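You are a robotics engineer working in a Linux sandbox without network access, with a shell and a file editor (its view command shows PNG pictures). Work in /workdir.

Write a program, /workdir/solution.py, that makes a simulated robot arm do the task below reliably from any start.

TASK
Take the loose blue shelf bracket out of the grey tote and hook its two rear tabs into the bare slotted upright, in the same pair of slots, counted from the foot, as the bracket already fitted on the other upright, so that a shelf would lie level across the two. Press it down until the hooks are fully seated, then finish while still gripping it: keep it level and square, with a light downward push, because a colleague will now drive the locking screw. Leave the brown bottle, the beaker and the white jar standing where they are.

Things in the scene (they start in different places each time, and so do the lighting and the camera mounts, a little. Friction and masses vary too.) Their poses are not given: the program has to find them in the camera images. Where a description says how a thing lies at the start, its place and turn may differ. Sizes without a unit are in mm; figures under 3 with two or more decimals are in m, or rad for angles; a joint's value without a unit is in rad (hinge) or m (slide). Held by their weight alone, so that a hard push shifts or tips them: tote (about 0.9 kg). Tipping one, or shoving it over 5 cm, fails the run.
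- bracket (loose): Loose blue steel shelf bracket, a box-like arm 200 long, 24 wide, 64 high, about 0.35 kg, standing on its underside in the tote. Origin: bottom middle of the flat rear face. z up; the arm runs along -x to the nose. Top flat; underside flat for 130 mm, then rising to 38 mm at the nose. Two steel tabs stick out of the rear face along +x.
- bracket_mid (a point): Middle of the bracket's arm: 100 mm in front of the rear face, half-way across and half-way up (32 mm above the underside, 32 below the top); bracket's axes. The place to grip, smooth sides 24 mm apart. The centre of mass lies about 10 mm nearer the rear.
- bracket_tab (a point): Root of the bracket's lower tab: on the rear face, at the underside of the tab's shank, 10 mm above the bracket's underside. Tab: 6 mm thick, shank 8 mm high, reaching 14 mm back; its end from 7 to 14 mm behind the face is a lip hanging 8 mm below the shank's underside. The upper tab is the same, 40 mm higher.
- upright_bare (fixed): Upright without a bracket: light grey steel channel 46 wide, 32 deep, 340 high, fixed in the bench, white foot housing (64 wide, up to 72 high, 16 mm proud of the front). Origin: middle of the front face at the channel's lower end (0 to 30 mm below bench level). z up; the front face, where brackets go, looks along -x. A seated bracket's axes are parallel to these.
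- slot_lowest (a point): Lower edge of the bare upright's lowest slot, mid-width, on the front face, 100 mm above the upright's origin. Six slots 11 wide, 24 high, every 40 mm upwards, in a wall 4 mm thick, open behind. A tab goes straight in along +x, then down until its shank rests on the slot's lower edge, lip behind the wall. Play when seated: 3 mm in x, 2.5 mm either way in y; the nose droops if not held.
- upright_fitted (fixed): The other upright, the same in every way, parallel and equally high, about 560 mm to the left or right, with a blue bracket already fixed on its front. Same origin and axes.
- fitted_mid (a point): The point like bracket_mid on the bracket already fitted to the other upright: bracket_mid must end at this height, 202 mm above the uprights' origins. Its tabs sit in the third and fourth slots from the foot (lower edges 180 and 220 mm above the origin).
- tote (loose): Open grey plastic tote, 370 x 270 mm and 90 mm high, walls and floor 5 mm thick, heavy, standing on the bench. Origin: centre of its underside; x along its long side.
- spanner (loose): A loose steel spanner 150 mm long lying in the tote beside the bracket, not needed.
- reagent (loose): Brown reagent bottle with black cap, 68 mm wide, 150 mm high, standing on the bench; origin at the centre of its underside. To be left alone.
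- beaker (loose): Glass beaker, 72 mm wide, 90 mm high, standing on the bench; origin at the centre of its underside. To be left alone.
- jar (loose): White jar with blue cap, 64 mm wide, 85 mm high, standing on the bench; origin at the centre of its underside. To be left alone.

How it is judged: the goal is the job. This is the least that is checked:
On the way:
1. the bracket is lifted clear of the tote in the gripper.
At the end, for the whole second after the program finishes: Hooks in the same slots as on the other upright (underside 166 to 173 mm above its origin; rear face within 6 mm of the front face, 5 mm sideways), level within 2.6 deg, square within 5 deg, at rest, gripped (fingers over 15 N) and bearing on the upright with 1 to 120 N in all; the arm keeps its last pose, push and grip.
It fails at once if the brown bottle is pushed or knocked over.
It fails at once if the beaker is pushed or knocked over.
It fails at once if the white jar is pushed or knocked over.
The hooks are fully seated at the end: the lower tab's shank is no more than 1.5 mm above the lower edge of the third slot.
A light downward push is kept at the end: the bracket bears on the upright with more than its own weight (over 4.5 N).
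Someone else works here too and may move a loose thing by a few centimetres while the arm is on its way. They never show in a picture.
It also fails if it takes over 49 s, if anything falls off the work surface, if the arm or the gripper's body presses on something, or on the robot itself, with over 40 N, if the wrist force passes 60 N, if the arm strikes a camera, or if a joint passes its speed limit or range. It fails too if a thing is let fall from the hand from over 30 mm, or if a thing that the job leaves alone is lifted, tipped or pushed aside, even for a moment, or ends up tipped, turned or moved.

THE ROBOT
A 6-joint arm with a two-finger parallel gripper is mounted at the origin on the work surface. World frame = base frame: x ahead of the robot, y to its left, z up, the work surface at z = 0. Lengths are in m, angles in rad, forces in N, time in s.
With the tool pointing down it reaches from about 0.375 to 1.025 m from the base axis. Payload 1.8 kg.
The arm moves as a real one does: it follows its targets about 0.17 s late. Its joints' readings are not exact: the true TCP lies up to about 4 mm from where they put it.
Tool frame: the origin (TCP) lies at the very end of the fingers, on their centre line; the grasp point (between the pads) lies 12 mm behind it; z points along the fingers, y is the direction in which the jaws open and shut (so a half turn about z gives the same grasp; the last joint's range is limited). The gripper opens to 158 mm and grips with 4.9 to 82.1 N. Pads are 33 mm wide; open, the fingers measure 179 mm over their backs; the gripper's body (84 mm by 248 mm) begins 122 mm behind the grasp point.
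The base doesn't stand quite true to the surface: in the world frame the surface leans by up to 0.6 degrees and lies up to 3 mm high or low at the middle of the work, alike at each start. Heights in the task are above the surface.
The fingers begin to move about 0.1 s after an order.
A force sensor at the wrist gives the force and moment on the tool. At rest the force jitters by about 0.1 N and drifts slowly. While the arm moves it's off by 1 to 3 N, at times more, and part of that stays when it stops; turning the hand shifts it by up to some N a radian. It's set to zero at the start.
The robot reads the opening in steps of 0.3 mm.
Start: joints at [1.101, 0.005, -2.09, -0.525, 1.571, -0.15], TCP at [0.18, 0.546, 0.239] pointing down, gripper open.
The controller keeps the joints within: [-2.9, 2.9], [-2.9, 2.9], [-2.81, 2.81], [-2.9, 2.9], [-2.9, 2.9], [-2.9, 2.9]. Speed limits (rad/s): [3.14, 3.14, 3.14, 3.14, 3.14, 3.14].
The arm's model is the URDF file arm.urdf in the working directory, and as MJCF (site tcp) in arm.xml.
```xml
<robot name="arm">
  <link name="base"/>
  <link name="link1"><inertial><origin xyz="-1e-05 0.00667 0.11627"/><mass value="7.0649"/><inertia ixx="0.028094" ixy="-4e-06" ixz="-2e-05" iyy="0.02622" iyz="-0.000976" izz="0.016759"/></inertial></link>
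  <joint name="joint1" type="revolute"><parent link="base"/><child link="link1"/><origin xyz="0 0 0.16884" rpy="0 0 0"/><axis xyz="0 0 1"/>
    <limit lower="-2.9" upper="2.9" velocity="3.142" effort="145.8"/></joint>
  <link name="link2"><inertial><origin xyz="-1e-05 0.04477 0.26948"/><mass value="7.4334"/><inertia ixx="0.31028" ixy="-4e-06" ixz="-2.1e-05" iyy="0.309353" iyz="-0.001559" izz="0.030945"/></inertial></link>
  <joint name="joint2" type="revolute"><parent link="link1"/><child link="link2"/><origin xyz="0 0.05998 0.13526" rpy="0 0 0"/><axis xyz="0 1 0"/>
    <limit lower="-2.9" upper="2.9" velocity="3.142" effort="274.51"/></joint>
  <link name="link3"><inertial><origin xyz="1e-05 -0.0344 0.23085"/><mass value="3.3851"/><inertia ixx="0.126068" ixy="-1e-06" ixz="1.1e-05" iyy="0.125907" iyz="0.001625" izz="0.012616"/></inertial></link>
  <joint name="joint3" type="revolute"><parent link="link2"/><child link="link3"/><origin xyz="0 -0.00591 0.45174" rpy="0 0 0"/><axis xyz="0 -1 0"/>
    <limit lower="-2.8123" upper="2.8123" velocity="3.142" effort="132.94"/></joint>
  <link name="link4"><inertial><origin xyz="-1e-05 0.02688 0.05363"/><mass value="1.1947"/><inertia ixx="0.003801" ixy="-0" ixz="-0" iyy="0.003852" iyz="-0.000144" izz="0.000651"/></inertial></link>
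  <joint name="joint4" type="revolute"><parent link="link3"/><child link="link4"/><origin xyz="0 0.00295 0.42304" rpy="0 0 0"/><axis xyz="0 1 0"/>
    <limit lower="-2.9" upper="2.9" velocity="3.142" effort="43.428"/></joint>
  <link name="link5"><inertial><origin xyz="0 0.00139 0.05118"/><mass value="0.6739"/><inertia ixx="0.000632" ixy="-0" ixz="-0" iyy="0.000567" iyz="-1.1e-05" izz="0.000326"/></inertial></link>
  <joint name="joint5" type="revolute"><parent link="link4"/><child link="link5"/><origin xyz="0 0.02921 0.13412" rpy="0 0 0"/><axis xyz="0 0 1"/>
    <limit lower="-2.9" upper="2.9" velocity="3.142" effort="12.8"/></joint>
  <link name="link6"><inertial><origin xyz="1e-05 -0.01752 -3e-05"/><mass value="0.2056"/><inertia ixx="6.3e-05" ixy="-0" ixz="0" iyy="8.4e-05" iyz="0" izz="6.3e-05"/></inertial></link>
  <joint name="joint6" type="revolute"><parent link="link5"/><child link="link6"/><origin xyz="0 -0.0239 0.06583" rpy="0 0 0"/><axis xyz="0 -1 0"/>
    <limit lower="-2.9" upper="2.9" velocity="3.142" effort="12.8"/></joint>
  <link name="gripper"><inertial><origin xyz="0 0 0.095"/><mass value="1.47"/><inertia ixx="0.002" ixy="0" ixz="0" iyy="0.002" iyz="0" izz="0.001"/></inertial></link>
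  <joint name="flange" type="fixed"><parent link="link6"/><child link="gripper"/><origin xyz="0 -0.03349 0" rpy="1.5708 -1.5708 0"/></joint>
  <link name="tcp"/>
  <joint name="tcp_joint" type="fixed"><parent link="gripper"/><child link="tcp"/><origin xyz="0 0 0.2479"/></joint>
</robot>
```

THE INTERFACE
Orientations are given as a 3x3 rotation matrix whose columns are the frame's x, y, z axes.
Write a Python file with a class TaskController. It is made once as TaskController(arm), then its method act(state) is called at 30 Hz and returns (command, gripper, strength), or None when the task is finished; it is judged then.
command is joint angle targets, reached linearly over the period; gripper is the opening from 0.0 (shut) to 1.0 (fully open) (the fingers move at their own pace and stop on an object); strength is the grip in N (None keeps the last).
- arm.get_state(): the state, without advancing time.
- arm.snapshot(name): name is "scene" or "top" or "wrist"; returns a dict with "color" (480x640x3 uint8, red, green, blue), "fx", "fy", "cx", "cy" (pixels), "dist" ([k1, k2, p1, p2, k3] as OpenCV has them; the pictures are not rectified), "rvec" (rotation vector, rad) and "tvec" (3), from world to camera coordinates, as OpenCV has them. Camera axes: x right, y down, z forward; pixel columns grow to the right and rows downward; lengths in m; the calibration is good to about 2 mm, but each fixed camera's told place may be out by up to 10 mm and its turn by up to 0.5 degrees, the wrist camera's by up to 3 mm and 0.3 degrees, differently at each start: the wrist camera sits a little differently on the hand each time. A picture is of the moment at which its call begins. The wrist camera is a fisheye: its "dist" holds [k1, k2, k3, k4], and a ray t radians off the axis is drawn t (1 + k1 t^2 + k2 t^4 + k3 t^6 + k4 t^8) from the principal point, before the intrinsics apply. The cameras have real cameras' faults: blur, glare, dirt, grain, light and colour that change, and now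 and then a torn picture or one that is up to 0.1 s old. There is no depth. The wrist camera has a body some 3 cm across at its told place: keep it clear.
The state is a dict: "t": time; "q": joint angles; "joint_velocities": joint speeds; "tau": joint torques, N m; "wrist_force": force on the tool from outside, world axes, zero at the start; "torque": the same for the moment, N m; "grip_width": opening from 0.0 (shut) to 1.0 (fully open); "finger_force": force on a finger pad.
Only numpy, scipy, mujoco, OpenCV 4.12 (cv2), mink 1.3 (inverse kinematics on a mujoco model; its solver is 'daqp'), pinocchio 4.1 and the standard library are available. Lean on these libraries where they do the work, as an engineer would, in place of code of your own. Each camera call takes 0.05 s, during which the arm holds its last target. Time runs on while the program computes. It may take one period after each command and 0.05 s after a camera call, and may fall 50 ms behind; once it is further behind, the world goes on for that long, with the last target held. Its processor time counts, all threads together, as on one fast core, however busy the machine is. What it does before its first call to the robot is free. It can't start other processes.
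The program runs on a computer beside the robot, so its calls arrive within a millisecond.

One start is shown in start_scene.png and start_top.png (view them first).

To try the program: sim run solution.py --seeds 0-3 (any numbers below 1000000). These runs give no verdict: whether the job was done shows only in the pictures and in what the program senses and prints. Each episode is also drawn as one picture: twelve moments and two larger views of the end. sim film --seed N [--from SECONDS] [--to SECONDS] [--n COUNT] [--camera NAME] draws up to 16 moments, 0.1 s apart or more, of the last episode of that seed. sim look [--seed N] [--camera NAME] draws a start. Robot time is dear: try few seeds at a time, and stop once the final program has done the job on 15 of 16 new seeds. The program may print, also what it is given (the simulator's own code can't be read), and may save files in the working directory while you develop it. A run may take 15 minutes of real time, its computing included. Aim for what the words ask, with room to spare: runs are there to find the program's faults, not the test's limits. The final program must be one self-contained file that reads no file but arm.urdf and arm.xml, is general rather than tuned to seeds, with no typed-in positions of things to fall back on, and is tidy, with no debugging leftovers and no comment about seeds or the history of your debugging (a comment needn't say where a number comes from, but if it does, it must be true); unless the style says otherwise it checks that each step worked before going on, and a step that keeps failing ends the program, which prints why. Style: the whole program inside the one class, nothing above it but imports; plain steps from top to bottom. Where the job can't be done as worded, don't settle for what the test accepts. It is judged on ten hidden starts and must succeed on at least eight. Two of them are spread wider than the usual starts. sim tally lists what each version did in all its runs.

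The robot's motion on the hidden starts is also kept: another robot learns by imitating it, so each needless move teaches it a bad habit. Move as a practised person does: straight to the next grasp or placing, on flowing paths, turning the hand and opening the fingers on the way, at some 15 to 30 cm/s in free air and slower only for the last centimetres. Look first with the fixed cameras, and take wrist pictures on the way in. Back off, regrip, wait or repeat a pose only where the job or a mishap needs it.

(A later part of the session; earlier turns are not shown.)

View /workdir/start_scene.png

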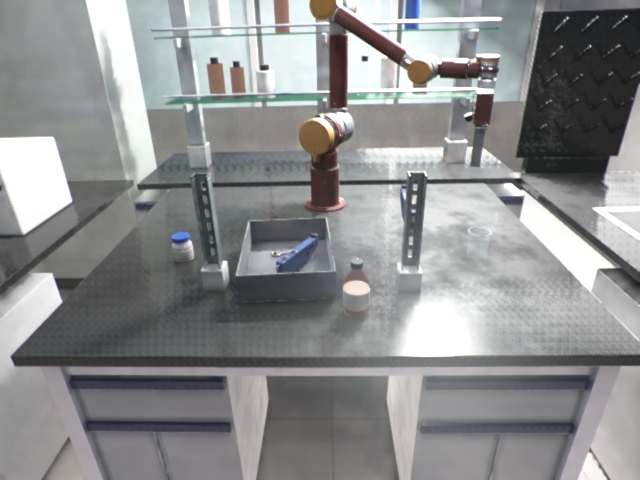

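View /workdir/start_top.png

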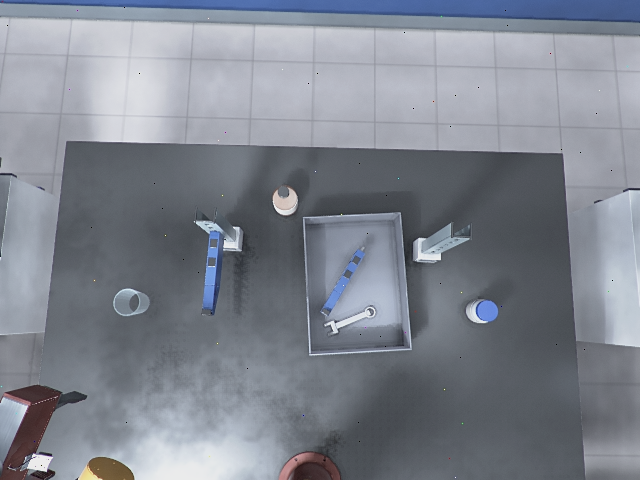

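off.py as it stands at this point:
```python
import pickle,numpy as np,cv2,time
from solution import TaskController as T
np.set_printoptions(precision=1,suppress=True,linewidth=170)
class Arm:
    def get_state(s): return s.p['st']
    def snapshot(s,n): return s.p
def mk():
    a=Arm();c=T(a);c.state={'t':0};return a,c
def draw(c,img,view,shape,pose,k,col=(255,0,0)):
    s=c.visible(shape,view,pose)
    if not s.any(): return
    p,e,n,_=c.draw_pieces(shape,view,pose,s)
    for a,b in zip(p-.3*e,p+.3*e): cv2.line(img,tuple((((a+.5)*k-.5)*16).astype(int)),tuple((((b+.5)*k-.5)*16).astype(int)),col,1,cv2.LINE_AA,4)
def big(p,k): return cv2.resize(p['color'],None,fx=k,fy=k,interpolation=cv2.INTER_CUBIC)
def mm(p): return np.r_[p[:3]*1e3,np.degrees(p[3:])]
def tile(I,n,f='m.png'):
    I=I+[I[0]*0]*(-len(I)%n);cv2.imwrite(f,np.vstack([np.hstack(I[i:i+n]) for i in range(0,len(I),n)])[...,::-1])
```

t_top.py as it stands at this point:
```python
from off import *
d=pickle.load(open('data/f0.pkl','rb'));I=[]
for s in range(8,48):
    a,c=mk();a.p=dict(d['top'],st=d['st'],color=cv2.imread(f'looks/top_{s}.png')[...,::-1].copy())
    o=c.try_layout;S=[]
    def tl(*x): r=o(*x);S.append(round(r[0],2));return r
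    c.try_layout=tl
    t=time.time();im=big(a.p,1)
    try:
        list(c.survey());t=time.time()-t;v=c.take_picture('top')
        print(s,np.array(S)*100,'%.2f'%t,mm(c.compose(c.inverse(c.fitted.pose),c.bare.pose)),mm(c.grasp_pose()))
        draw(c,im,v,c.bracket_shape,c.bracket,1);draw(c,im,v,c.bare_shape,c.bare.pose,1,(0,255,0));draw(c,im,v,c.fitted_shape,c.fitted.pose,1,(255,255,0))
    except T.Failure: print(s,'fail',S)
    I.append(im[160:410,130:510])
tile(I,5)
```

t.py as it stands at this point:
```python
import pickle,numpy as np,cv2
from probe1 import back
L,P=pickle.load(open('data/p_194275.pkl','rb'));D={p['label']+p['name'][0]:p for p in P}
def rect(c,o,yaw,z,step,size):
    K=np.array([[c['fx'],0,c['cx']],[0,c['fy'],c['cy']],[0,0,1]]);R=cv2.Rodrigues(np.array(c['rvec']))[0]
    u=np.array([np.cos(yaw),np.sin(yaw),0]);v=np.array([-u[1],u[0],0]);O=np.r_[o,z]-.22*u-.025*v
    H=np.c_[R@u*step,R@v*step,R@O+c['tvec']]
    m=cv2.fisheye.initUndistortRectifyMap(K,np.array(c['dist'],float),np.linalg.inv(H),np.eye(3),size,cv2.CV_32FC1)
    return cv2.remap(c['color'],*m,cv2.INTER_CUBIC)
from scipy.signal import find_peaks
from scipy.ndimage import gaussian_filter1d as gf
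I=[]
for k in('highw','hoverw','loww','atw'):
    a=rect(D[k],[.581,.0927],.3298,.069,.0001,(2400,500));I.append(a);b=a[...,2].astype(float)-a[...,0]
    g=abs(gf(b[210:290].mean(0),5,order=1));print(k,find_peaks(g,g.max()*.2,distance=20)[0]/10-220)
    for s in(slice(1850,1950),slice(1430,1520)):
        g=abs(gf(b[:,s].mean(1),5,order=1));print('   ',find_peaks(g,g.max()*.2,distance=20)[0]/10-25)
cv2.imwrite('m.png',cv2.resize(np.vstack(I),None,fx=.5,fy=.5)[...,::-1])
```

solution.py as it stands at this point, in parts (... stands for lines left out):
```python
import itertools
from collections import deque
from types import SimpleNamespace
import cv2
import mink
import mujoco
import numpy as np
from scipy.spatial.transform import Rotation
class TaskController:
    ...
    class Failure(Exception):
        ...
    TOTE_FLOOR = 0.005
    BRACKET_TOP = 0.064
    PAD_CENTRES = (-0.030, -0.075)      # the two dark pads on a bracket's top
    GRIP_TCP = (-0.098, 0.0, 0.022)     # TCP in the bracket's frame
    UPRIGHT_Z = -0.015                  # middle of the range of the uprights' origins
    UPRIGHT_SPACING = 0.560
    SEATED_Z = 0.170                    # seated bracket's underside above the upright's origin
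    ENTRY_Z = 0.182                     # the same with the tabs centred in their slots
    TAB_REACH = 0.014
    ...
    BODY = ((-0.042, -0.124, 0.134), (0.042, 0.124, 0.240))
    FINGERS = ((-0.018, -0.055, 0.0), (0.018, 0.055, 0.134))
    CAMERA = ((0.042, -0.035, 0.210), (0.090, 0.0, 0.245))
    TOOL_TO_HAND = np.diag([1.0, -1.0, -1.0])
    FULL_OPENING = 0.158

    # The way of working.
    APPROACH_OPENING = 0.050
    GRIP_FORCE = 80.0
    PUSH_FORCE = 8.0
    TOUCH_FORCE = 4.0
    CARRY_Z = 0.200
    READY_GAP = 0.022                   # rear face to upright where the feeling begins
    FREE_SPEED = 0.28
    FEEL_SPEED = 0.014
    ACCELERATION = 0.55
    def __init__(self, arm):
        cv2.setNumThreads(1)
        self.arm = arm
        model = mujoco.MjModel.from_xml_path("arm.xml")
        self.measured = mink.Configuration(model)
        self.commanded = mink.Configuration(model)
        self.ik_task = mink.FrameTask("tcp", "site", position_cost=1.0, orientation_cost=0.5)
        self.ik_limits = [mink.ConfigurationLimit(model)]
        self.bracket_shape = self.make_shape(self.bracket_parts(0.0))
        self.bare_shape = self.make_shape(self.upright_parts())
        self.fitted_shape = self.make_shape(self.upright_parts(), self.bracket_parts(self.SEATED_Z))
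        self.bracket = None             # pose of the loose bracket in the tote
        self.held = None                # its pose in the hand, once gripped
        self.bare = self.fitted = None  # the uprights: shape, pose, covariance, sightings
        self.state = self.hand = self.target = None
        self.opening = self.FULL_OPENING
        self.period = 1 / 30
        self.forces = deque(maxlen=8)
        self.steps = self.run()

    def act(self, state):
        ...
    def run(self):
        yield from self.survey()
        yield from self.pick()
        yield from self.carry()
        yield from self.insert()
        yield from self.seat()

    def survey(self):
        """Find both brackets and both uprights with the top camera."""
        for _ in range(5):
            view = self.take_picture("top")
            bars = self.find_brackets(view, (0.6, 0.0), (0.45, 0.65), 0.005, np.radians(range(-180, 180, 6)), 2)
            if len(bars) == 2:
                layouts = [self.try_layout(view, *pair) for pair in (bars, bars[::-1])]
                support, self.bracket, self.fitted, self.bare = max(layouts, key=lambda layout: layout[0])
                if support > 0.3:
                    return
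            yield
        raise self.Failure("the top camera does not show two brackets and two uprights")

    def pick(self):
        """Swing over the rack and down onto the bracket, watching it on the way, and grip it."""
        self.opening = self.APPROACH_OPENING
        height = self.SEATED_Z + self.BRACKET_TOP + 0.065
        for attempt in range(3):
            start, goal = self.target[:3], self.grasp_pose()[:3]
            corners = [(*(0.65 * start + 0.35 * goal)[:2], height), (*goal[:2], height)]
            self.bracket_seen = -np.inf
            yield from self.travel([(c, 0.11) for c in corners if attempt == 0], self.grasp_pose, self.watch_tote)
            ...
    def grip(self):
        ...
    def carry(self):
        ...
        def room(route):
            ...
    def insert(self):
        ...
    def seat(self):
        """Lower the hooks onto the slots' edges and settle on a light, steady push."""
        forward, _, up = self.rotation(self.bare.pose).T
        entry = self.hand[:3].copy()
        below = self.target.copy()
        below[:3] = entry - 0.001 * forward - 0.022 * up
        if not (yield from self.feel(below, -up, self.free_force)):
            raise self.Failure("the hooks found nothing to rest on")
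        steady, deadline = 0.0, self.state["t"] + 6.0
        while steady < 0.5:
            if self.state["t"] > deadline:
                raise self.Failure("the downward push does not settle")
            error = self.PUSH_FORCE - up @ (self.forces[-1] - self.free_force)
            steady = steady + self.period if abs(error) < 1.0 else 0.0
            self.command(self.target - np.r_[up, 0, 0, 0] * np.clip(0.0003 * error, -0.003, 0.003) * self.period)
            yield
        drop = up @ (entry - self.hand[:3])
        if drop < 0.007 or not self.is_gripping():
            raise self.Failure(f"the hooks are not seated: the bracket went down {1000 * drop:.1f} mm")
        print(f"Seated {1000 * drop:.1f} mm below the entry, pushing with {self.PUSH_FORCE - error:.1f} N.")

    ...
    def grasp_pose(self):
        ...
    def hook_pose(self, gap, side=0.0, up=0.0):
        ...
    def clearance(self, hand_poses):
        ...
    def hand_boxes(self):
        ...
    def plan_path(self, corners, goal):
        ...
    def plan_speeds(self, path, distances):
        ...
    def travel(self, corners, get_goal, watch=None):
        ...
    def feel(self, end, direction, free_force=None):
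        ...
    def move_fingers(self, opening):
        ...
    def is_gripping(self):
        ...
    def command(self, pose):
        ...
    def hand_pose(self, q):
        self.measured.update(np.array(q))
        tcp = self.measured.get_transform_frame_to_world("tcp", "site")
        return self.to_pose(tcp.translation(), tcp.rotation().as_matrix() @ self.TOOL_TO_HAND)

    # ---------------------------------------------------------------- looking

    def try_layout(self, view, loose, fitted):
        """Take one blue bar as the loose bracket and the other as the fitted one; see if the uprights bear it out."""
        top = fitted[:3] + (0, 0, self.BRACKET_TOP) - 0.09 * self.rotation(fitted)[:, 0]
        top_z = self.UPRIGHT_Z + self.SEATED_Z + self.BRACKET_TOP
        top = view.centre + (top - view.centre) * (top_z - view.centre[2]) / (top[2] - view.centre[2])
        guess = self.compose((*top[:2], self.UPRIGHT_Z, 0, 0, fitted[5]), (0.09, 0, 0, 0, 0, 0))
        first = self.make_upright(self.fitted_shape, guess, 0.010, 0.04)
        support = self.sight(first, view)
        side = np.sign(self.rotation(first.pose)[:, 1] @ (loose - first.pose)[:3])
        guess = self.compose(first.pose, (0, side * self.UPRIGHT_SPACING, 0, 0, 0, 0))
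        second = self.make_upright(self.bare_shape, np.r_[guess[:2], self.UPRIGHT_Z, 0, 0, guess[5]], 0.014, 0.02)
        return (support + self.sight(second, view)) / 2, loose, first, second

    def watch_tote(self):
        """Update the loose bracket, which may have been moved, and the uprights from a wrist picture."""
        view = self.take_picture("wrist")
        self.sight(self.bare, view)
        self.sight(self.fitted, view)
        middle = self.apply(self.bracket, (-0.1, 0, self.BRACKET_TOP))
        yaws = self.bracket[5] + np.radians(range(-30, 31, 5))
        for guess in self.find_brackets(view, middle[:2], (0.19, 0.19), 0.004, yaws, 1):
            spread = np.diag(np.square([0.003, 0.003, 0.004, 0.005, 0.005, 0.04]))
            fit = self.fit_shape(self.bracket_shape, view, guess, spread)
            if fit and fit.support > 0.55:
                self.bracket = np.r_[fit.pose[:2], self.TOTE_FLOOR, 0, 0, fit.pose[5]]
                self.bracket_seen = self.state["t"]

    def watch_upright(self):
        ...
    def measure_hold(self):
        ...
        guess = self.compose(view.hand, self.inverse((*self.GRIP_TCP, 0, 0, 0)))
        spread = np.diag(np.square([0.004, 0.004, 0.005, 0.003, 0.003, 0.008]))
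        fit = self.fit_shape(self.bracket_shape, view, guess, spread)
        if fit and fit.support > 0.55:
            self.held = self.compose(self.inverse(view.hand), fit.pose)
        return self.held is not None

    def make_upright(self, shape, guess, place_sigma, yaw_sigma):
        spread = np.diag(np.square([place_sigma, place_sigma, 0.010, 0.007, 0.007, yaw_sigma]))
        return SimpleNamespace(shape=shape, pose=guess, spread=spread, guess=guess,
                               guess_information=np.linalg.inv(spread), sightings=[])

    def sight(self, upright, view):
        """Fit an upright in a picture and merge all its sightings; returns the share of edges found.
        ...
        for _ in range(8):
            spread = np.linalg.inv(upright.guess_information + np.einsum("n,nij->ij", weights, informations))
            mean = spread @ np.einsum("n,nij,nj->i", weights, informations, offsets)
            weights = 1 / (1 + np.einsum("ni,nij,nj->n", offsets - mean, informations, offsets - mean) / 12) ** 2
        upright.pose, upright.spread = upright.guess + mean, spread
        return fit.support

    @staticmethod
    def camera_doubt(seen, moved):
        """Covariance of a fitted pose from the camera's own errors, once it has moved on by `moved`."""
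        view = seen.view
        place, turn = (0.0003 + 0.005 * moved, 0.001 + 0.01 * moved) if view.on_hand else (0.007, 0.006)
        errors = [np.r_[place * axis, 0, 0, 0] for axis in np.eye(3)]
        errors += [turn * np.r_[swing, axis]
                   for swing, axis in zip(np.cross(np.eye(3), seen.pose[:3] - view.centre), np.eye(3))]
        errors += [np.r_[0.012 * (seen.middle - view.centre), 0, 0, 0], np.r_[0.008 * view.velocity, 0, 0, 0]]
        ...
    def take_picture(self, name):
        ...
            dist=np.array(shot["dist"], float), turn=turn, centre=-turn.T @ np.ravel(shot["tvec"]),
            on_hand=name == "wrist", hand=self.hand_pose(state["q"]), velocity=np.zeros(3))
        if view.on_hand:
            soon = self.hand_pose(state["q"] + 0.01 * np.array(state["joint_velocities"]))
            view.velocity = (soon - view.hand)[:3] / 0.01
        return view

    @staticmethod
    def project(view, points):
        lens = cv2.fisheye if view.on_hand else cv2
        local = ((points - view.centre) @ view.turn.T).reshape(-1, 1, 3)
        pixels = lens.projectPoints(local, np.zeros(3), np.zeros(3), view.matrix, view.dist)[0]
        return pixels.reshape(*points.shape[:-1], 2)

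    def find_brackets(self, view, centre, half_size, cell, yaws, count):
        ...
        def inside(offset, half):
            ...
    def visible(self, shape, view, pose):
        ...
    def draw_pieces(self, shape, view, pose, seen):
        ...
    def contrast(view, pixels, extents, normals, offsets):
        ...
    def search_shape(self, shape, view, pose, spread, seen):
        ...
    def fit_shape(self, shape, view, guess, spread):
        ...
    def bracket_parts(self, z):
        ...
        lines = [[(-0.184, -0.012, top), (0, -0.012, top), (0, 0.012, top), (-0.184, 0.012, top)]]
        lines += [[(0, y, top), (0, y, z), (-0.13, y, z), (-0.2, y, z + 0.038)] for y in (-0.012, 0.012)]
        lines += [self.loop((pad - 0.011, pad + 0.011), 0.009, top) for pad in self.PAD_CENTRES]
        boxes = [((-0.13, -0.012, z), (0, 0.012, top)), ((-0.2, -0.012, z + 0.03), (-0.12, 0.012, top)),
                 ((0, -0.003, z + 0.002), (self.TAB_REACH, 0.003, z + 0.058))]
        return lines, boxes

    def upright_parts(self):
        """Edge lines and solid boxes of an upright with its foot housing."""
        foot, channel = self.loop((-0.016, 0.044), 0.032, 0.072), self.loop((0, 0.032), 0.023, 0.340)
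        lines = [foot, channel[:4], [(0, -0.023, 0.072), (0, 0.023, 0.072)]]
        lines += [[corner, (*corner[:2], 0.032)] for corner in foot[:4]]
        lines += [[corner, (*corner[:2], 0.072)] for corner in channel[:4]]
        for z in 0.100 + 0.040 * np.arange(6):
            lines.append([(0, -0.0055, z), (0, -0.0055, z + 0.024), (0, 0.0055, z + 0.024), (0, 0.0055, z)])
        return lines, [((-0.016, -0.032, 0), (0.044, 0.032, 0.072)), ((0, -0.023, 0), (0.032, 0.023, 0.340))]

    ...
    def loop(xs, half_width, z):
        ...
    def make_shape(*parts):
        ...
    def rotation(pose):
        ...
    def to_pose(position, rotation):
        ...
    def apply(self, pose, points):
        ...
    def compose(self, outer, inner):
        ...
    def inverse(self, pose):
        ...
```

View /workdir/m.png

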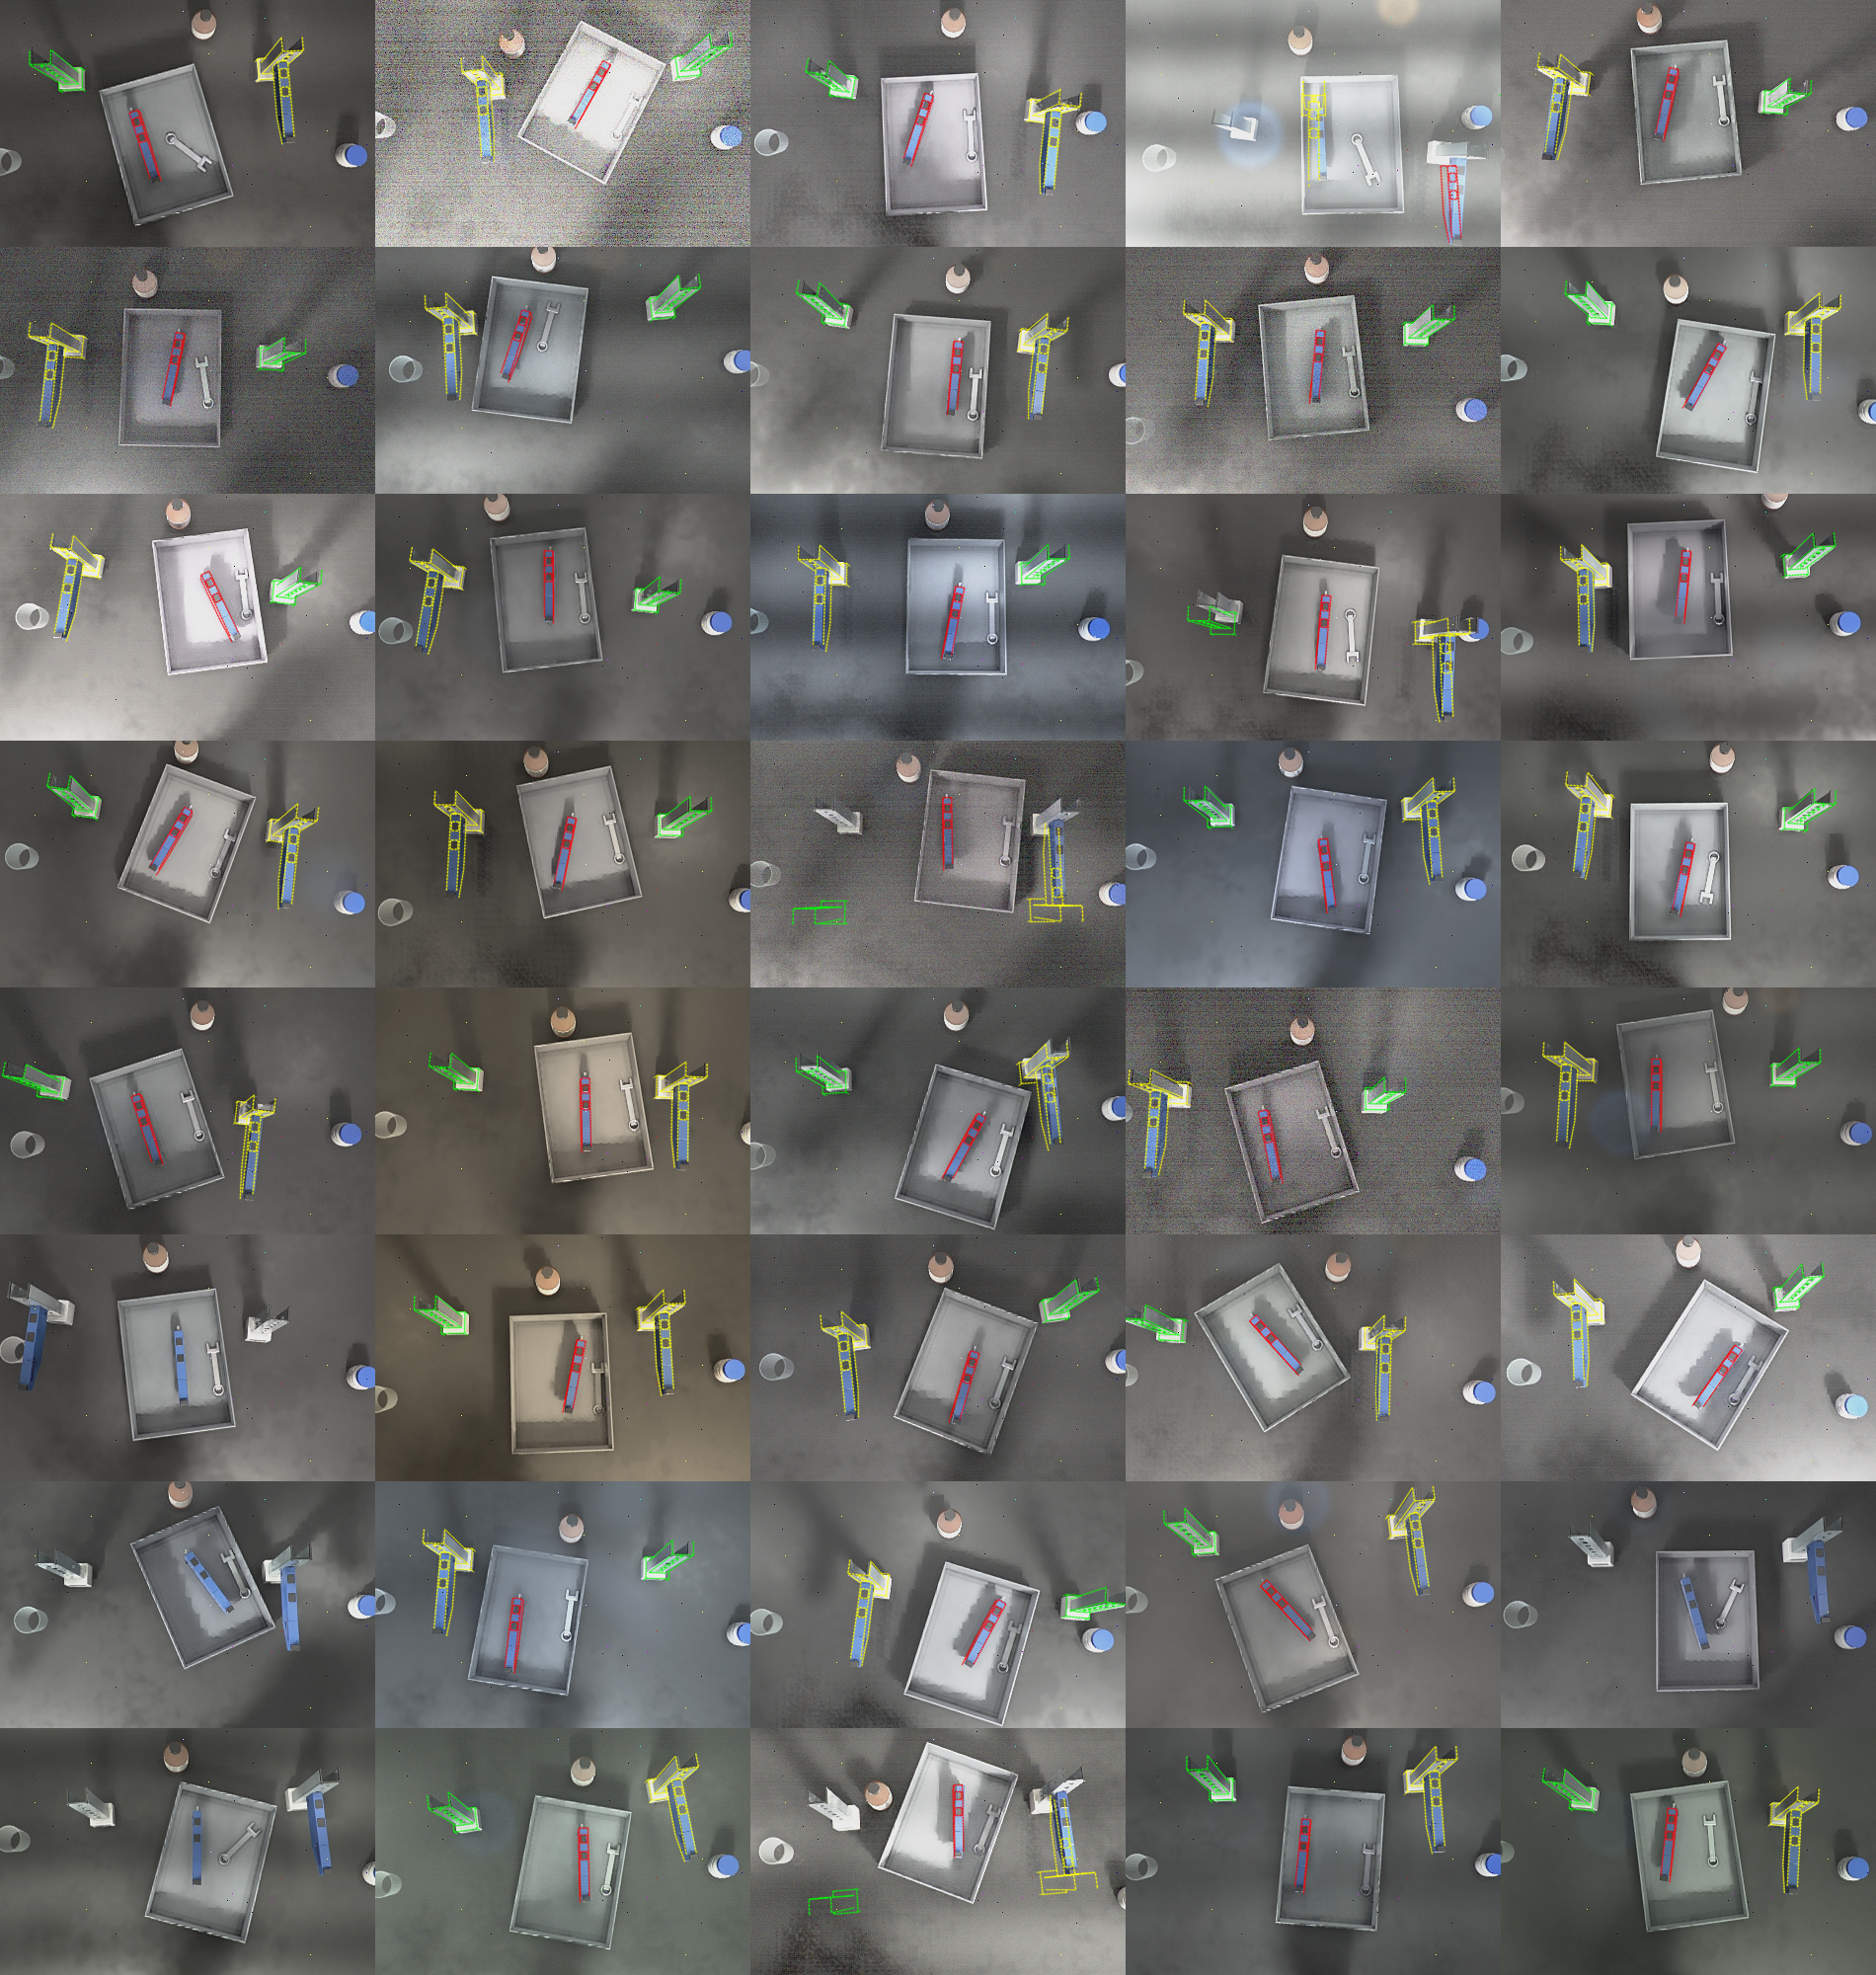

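```bash
cd /workdir; cat > ed.py <<'E'
import re
def sub(a,b,f='solution.py'):
    s=open(f).read();assert s.count(a)==1,(s.count(a),a);open(f,'w').write(s.replace(a,b))
def method(name,body,f='solution.py'):
    s=open(f).read();m=re.search(r'    def %s\(.*?(?=\n\n    (def |@|# ---)|\Z)'%name,s,re.S);assert m,name
    open(f,'w').write(s[:m.start()]+body.strip('\n')+s[m.end():])
E
python3 - <<'E'
from ed import *
method('try_layout','''
    def try_layout(self, view, loose, fitted):
        """Take one blue bar as the loose bracket, the other as the fitted one, and fit the rack around them."""
        top = self.apply(fitted, (-0.092, 0, self.BRACKET_TOP))
        top_z = self.UPRIGHT_Z + self.SEATED_Z + self.BRACKET_TOP
        top = view.centre + (top - view.centre) * (top_z - view.centre[2]) / (top[2] - view.centre[2])
        away = self.rotation(fitted)[:, 0]
        away = away * np.sign(away @ top)                   # the rack faces the robot
        side = 1 if np.cross(away, loose[:3] - top)[2] > 0 else -1
        spread = np.diag(np.square([0.009, 0.009, 0.010, 0.007, 0.007, 0.015]))
        fits = []
        for yaw in np.arctan2(away[1], away[0]) + np.radians(np.arange(-6, 6.1, 1.5)):
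            guess = self.compose((*top[:2], self.UPRIGHT_Z, 0, 0, yaw), (0.092, 0, 0, 0, 0, 0))
            fits.append(self.fit_shape(self.rack_shapes[side], view, guess, spread))
        return [(fit.support, loose, fit.pose, side) for fit in fits if fit]
''')
method('survey','''
    def survey(self):
        """Find both brackets and both uprights with the top camera."""
        for _ in range(5):
            view = self.take_picture("top")
            bars = self.find_brackets(view, *self.WORKSPACE, 0.005, np.radians(range(-180, 180, 6)), 2)
            layouts = [layout for pair in itertools.permutations(bars, 2) for layout in self.try_layout(view, *pair)]
            support, self.bracket, fitted, side = max(layouts, key=lambda layout: layout[0], default=(0,) * 4)
            if support > 0.35:
                bare = self.compose(fitted, (0, side * self.UPRIGHT_SPACING, 0, 0, 0, 0))
                self.fitted = self.make_upright(self.fitted_shape, fitted)
                self.bare = self.make_upright(self.bare_shape, bare)
                self.sight(self.bare, view)
                return
            yield
        raise self.Failure("the top camera does not show two brackets and two uprights")
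''')
sub('''    def make_upright(self, shape, guess, place_sigma, yaw_sigma):
        spread = np.diag(np.square([place_sigma, place_sigma, 0.010, 0.007, 0.007, yaw_sigma]))''','''    @staticmethod
    def make_upright(shape, guess):
        spread = np.diag(np.square([0.012, 0.012, 0.012, 0.008, 0.008, 0.008]))''')
sub('''        self.bare_shape = self.make_shape(self.upright_parts())
        self.fitted_shape = self.make_shape(self.upright_parts(), self.bracket_parts(self.SEATED_Z))
''','''        self.bare_shape = self.make_shape(self.upright_parts(0.0))
        fitted_parts = self.upright_parts(0.0), self.bracket_parts(self.SEATED_Z)
        self.fitted_shape = self.make_shape(*fitted_parts)
        self.rack_shapes = {side: self.make_shape(*fitted_parts, self.upright_parts(side * self.UPRIGHT_SPACING))
                            for side in (-1, 1)}
''')
sub('''upright_parts(self):
        """Edge lines and solid boxes of an upright with its foot housing."""''','''upright_parts(self, y):
        """Edge lines and solid boxes of an upright with its foot housing, standing y to the left."""''')
sub('''        return lines, [((-0.016, -0.032, 0), (0.044, 0.032, 0.072)), ((0, -0.023, 0), (0.032, 0.023, 0.340))]''','''        boxes = np.array([((-0.016, -0.032, 0), (0.044, 0.032, 0.072)), ((0, -0.023, 0), (0.032, 0.023, 0.340))])
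        return [np.add(line, (0, y, 0)) for line in lines], boxes + (0, y, 0)''')
sub('''    APPROACH_OPENING =''','''    WORKSPACE = ((0.6, 0.0), (0.45, 0.65))   # middle and half size of the area searched
    APPROACH_OPENING =''')
sub("round(r[0],2)","round(max([0]+[q[0] for q in r]),2)",'t_top.py')
E
python3 t_top.py; cat > t2.py <<'E'
from off import *
L,P=pickle.load(open('data/p_194275.pkl','rb'));a,c=mk();a.p=P[0];list(c.survey());print(mm(c.bracket),mm(c.bare.pose),mm(c.fitted.pose))
o=c.fit_shape;I=[]
def fs(shape,view,g,s):
    f=o(shape,view,g,s)
    if f: print('   ',len(shape.points),'%.2f'%f.support,mm(f.pose));draw(c,im,view,shape,f.pose,4)
    return f
c.fit_shape=fs
for p in P[3:13]:
    a.p=p;im=big(p,4);t=time.time()
    if p['label']=='grip': c.measure_hold();print('held',mm(c.held))
    elif c.held is None: c.watch_tote()
    else: c.watch_upright()
    print(p['label'],'%.3f'%(time.time()-t),mm(c.bare.pose),mm(c.fitted.pose));I.append(im)
tile([I[1][:900,:900],I[1][:900,-900:],I[8][:900,700:1600],I[9][:900,700:1600]],2)
E
python3 t2.py
```

View /workdir/m.png

```text
8 [63. 23.] 0.21 [ -1.3 558.4  -3.    0.2  -0.2   0. ] [464.3 103.1  27.    0.    0.   18. ]
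9 [37. 59.] 0.20 [  -3.4 -554.5   -4.    -0.1   -0.     0. ] [604.8 -87.   27.    0.    0.  -30. ]
10 [56. 25.] 0.20 [ -2.7 555.8  -2.3   0.1  -0.2   0. ] [509.3  41.9  27.    0.    0.  -18. ]
11 [39. 25.] 0.22 [  4.6 547.7  -3.1   0.2   0.   -0. ] [469. -30.  27.   0.   0.   0.]
12 [51. 27.] 0.21 [  -8.2 -556.8   -1.3    0.2   -0.3    0. ] [579.1  46.2  27.    0.    0.  -12. ]
13 [58. 39.] 0.22 [  -3.6 -555.9   -2.9   -0.1   -0.3   -0. ] [529.1  26.2  27.    0.    0.  -12. ]
14 [26. 64.] 0.21 [  -1.8 -560.6   -0.3    0.2   -0.3   -0. ] [594.3 116.9  27.    6.    0.  -18. ]
15 [57. 25.] 0.21 [ -1.3 556.6  -0.9  -0.1  -0.1  -0. ] [504.  -59.4  27.    0.    0.   -6. ]
16 [57. 39.] 0.20 [   1.1 -549.8   -2.5   -0.2    0.1    0. ] [534.  -24.4  27.    0.    0.   -6. ]
17 [62. 23.] 0.21 [ -2.7 559.   -1.3  -0.1  -0.2  -0. ] [504.8 -57.   27.    0.    0.  -30. ]
18 [25. 51.] 0.22 [  -5.9 -553.4   -3.2   -0.    -0.2    0. ] [ 554.5 -102.4   27.     0.     0.    24. ]
19 [54. 23.] 0.21 [  -5.  -553.3   -3.6   -0.2   -0.1    0. ] [609.  25.  27.   0.   0.   0.]
20 [47. 28.] 0.21 [  -1.1 -554.7   -0.6    0.2   -0.2   -0. ] [509.1 -53.8  27.    0.    0.  -12. ]
21 [70. 21.] 0.23 [ -0.1 559.7  -0.2   0.   -0.    0. ] [484.  -39.4  27.    0.    0.   -6. ]
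22 [21. 67.] 0.22 [  -1.  -557.7   -3.    -0.3    0.    -0. ] [609.    0.6  27.    0.    0.   -6. ]
23 [47. 20.] 0.22 [ -3.3 552.3  -6.    0.2  -0.4   0. ] [589.8  33.   27.    0.    0.  -30. ]
24 [66. 23.] 0.21 [  -0.7 -560.1    1.3    0.2   -0.    -0. ] [554.1 -18.8  27.    0.    0.  -12. ]
25 [50. 36.] 0.21 [ -7.7 550.7  -4.7   0.   -0.3   0. ] [609. -40.  27.   0.   0.   0.]
26 [47. 20.] 0.21 [ -7.8 553.   -5.    0.1  -0.4   0. ] [494.  -50.6  27.    0.    0.    6. ]
27 [51. 22.] 0.23 [  -6.4 -553.4   -4.1   -0.    -0.2   -0. ] [484.1   1.2  27.    0.    0.  -12. ]
28 [21. 60.] 0.22 [ -1.2 556.3  -1.1  -0.1  -0.1  -0. ] [474.3  98.1  27.    0.    0.   18. ]
29 [57. 18.] 0.23 [ -1.3 560.3   1.6  -0.3  -0.2   0. ] [514. -75.  27.   0.   0.   0.]
30 [62. 20.] 0.23 [ -2.  556.4  -0.1  -0.1   0.    0. ] [424.8 -82.   27.    0.    0.  -30. ]
31 [56. 40.] 0.22 [  -2.3 -555.7   -0.9   -0.     0.1    0. ] [429.1 103.8  27.    0.    0.   12. ]
32 [63. 18.] 0.21 [  -1.2 -559.8   -1.     0.    -0.2   -0. ] [569.  75.  27.   0.   0.   0.]
33 [56. 22.] 0.21 [  -2.  -560.    -0.4   -0.1    0.     0. ] [499.    4.4  27.    0.    0.    6. ]
34 [54. 21.] 0.21 [ -0.1 551.9  -4.3   0.2  -0.1  -0. ] [474.1 -43.8  27.    0.    0.  -12. ]
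35 [21. 67.] 0.21 [   1.2 -562.4    0.5    0.     0.     0. ] [444.3 -83.1  27.    0.    0.  -18. ]
36 [61. 24.] 0.20 [ -0.3 560.1  -1.    0.1  -0.1   0. ] [560.5  86.   27.    0.    0.   42. ]
37 [26. 61.] 0.21 [  -1.  -558.3    0.3   -0.     0.1   -0. ] [470.1 -91.5  27.    0.    0.  -36. ]
38 [61. 29.] 0.21 [ -1.2 557.8  -1.3  -0.   -0.1  -0. ] [585.1 -68.5  27.    0.    0.   36. ]
39 [54. 22.] 0.21 [  -6.1 -552.4   -3.5   -0.    -0.1    0. ] [444.  120.6  27.    0.    0.   -6. ]
40 [25. 63.] 0.21 [   0.1 -559.9    0.9    0.1    0.1   -0. ] [ 444.8 -137.    27.     0.     0.   -30. ]
41 [77. 25.] 0.21 [ -0.  560.2   0.3  -0.1  -0.    0. ] [510.5  56.   27.    0.    0.   42. ]
42 [66. 23.] 0.21 [ -0.1 558.8  -0.6   0.2  -0.    0. ] [499.3 -31.9  27.    0.    0.   18. ]
43 [59. 24.] 0.22 [ -3.2 559.3  -0.2  -0.2  -0.3   0. ] [534. -40.  27.   0.   0.   0.]
44 [57. 20.] 0.21 [ -5.4 556.1  -2.2  -0.1  -0.2   0. ] [489. -70.  27.   0.   0.   0.]
45 [26. 58.] 0.21 [  0.5 560.6  -0.7  -0.   -0.1   0. ] [609. -70.  27.   0.   0.   0.]
46 [57. 22.] 0.21 [ -3.7 558.   -2.6  -0.1  -0.4   0. ] [514.   15.6  27.    0.    0.   -6. ]
47 [64. 20.] 0.21 [ -1.5 560.9  -0.3  -0.2  -0.3  -0. ] [544.   40.6  27.    0.    0.   -6. ]
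[577.5 103.4   5.    0.    0.   18. ] [ 698.1 -235.   -24.2    0.1    0.1    7.5] [625.7 320.  -25.   -0.    0.1   7.5]
    387 0.75 [630.9 307.8 -39.    0.3   0.2   7. ]
    137 0.73 [578.7  92.6   2.3  -0.4  -0.1  18.8]
way 0.024 [ 698.1 -235.   -24.2    0.1    0.1    7.5] [629.7 307.8 -34.8   0.2   0.1   7. ]
    250 0.71 [ 699.3 -243.4  -29.9    0.1   -0.     7.7]
    387 0.80 [630.  309.5 -32.1  -0.   -0.    7.2]
    137 0.86 [580.3  92.5  -0.3  -0.   -0.1  18.6]
high 0.029 [ 698.2 -241.2  -26.5    0.1    0.     7.6] [629.7 309.  -30.6   0.1   0.    7.2]
    387 0.72 [629.4 306.8 -28.5  -0.   -0.1   7.1]
    137 0.82 [579.9  92.   -1.6   0.   -0.   18.7]
hover 0.020 [ 698.2 -241.2  -26.5    0.1    0.     7.6] [629.4 308.2 -30.2   0.    0.    7.2]
    137 0.77 [580.1  91.8  -0.1  -0.2  -0.   19.1]
low 0.016 [ 698.2 -241.2  -26.5    0.1    0.     7.6] [629.4 308.2 -30.2   0.    0.    7.2]
    137 0.42 [619.3 104.9  -1.7  -0.5  -0.   18.9]
at 0.016 [ 698.2 -241.2  -26.5    0.1    0.     7.6] [629.4 308.2 -30.2   0.    0.    7.2]
    137 0.76 [579.9  92.5   0.7  -0.1  -0.   19.2]
held [ 98.7   0.5 -24.5  -0.    0.    0.3]
grip 0.007 [ 698.2 -241.2  -26.5    0.1    0.     7.6] [629.4 308.2 -30.2   0.    0.    7.2]
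    250 0.69 [ 699.5 -246.4  -27.8    0.2   -0.1    7.5]
lift 0.006 [ 698.1 -243.7  -24.5    0.1    0.1    7.6] [629.4 308.2 -30.2   0.    0.    7.2]
    250 0.59 [ 699.9 -245.1  -29.4    0.     0.     7.5]
up0.22 0.006 [ 699.4 -245.1  -28.1    0.1    0.     7.6] [629.4 308.2 -30.2   0.    0.    7.2]
    250 0.66 [ 701.5 -244.8  -28.5    0.1   -0.2    7.4]
up0.17 0.008 [ 700.7 -244.9  -28.5    0.1   -0.     7.6] [629.4 308.2 -30.2   0.    0.    7.2]
    250 0.75 [ 701.8 -245.   -28.3    0.    -0.3    7.5]
up0.135 0.010 [ 701.3 -245.   -28.6    0.    -0.2    7.6] [629.4 308.2 -30.2   0.    0.    7.2]
```

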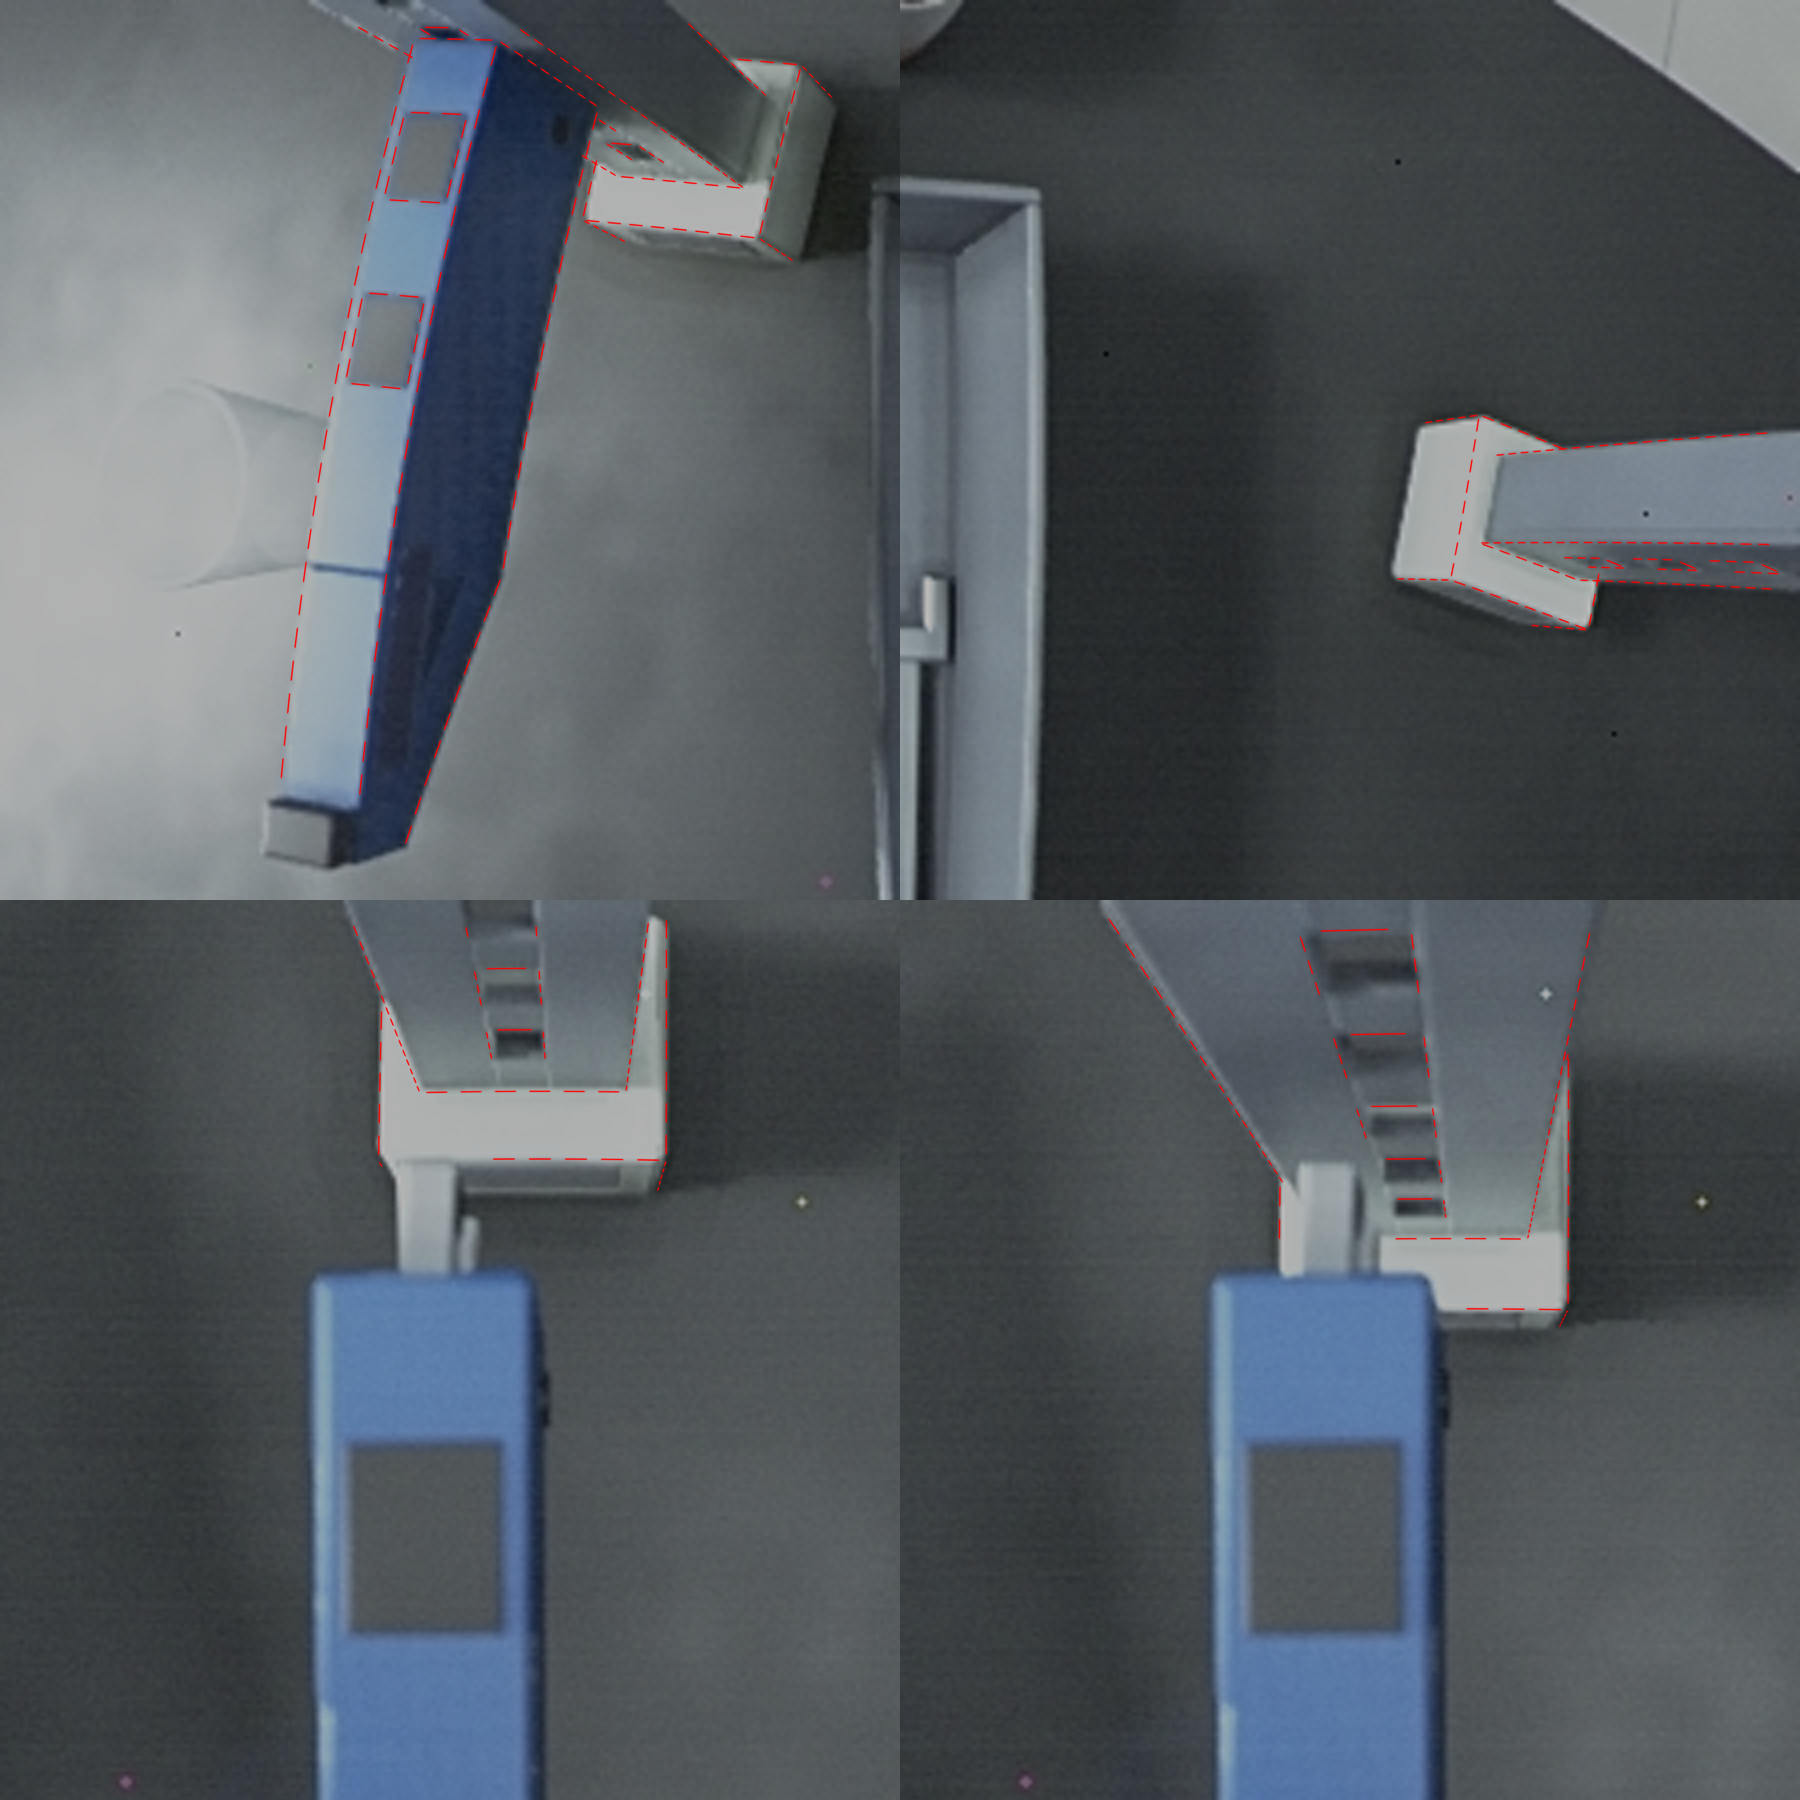

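```bash
cd /workdir; python3 - <<'E'
from ed import *
sub('''        for guess in self.find_brackets(view, middle[:2], (0.19, 0.19), 0.004, yaws, 1):
            spread = np.diag(np.square([0.003, 0.003, 0.004, 0.005, 0.005, 0.04]))
            fit = self.fit_shape(self.bracket_shape, view, guess, spread)
            if fit and fit.support > 0.55:
                self.bracket = np.r_[fit.pose[:2], self.TOTE_FLOOR, 0, 0, fit.pose[5]]
                self.bracket_seen = self.state["t"]
''','''        guesses = [self.bracket, *self.find_brackets(view, middle[:2], (0.19, 0.19), 0.004, yaws, 1)]
        spread = np.diag(np.square([0.003, 0.003, 0.004, 0.005, 0.005, 0.04]))
        fits = [self.fit_shape(self.bracket_shape, view, guess, spread) for guess in guesses]
        fit = max(filter(None, fits), key=lambda fit: fit.support, default=None)
        if fit and fit.support > 0.5:
            self.bracket = np.r_[fit.pose[:2], self.TOTE_FLOOR, 0, 0, fit.pose[5]]
            self.bracket_seen = self.state["t"]
''')
E
cat > wrap.txt <<'E'


import pickle
Base=TaskController
class Spy:
    def __init__(s,a): s.a=a;s.pics=[];s.phase=''
    def get_state(s): s.st=s.a.get_state();return s.st
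    def snapshot(s,n):
        c=s.a.snapshot(n);s.pics.append(dict(c,st=s.st,name=n,label=s.phase));return c
class TaskController(Base):
    def __init__(s,a): super().__init__(Spy(a));s.log=[]
    def run(s):
        try: yield from super().run()
        except s.Failure as e: print('Stopped',e)
        print('end t=%.1f'%s.state['t']);s.arm.phase='after'
        for i in range(33): yield
        s.take_picture('wrist');s.take_picture('scene')
        tag='%d'%(abs(s.arm.pics[0]['tvec'][0])*1e7);print('TAG',tag)
        pickle.dump((s.log,s.arm.pics),open(f'/workdir/data/r_{tag}.pkl','wb'))
    def act(s,st):
        r=super().act(st)
        s.log.append(dict(st=st,phase=s.arm.phase,hand=s.hand,target=s.target,bare=s.bare and s.bare.pose,fitted=s.fitted and s.fitted.pose,held=s.held,br=s.bracket,f0=getattr(s,'free_force',None)));return r
def _w(n):
    def f(s,*a):
        s.arm.phase=n;return (yield from getattr(Base,n)(s,*a))
    setattr(TaskController,n,f)
for n in('survey','pick','grip','carry','insert','seat'): _w(n)
E
cat > go.sh <<'E'
cat solution.py wrap.txt $2 > logged.py
sim run logged.py --seeds $1 > out.txt; grep -v -e TAG -e printed: out.txt
awk '/^seed [0-9]+:/{s=$2+0} /TAG/{print "mv data/r_"$2".pkl data/run"s".pkl"}' out.txt | sh
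E
sh go.sh 0-2
```

```text
seed 0: ran (16.79 s, 0.23 s of it while the program computed)
  peaks (forces smoothed over 0.04 s; joint_speed as a share of its limit): {'wrist_N': 9.47, 'joint_speed': 0.49}
    The tabs met the wall; backing off to try beside that spot.
    The tabs met the wall; backing off to try beside that spot.
    Seated 12.6 mm below the entry, pushing with 7.5 N.
    end t=14.3
seed 1: ran (17.28 s, 0.23 s of it while the program computed)
  peaks (forces smoothed over 0.04 s; joint_speed as a share of its limit): {'wrist_N': 9.33, 'joint_speed': 0.36}
    Seated 14.4 mm below the entry, pushing with 8.4 N.
    end t=14.8
seed 2: ran (14.83 s, 0.22 s of it while the program computed)
  peaks (forces smoothed over 0.04 s; joint_speed as a share of its limit): {'wrist_N': 10.75, 'joint_speed': 0.35}
    Seated 16.6 mm below the entry, pushing with 8.1 N.
    end t=12.3
seed 0 drawn, picture: /workdir/pics/film_9_0.png
seed 1 drawn, picture: /workdir/pics/film_9_1.png
seed 2 drawn, picture: /workdir/pics/film_9_2.png
3 run
```

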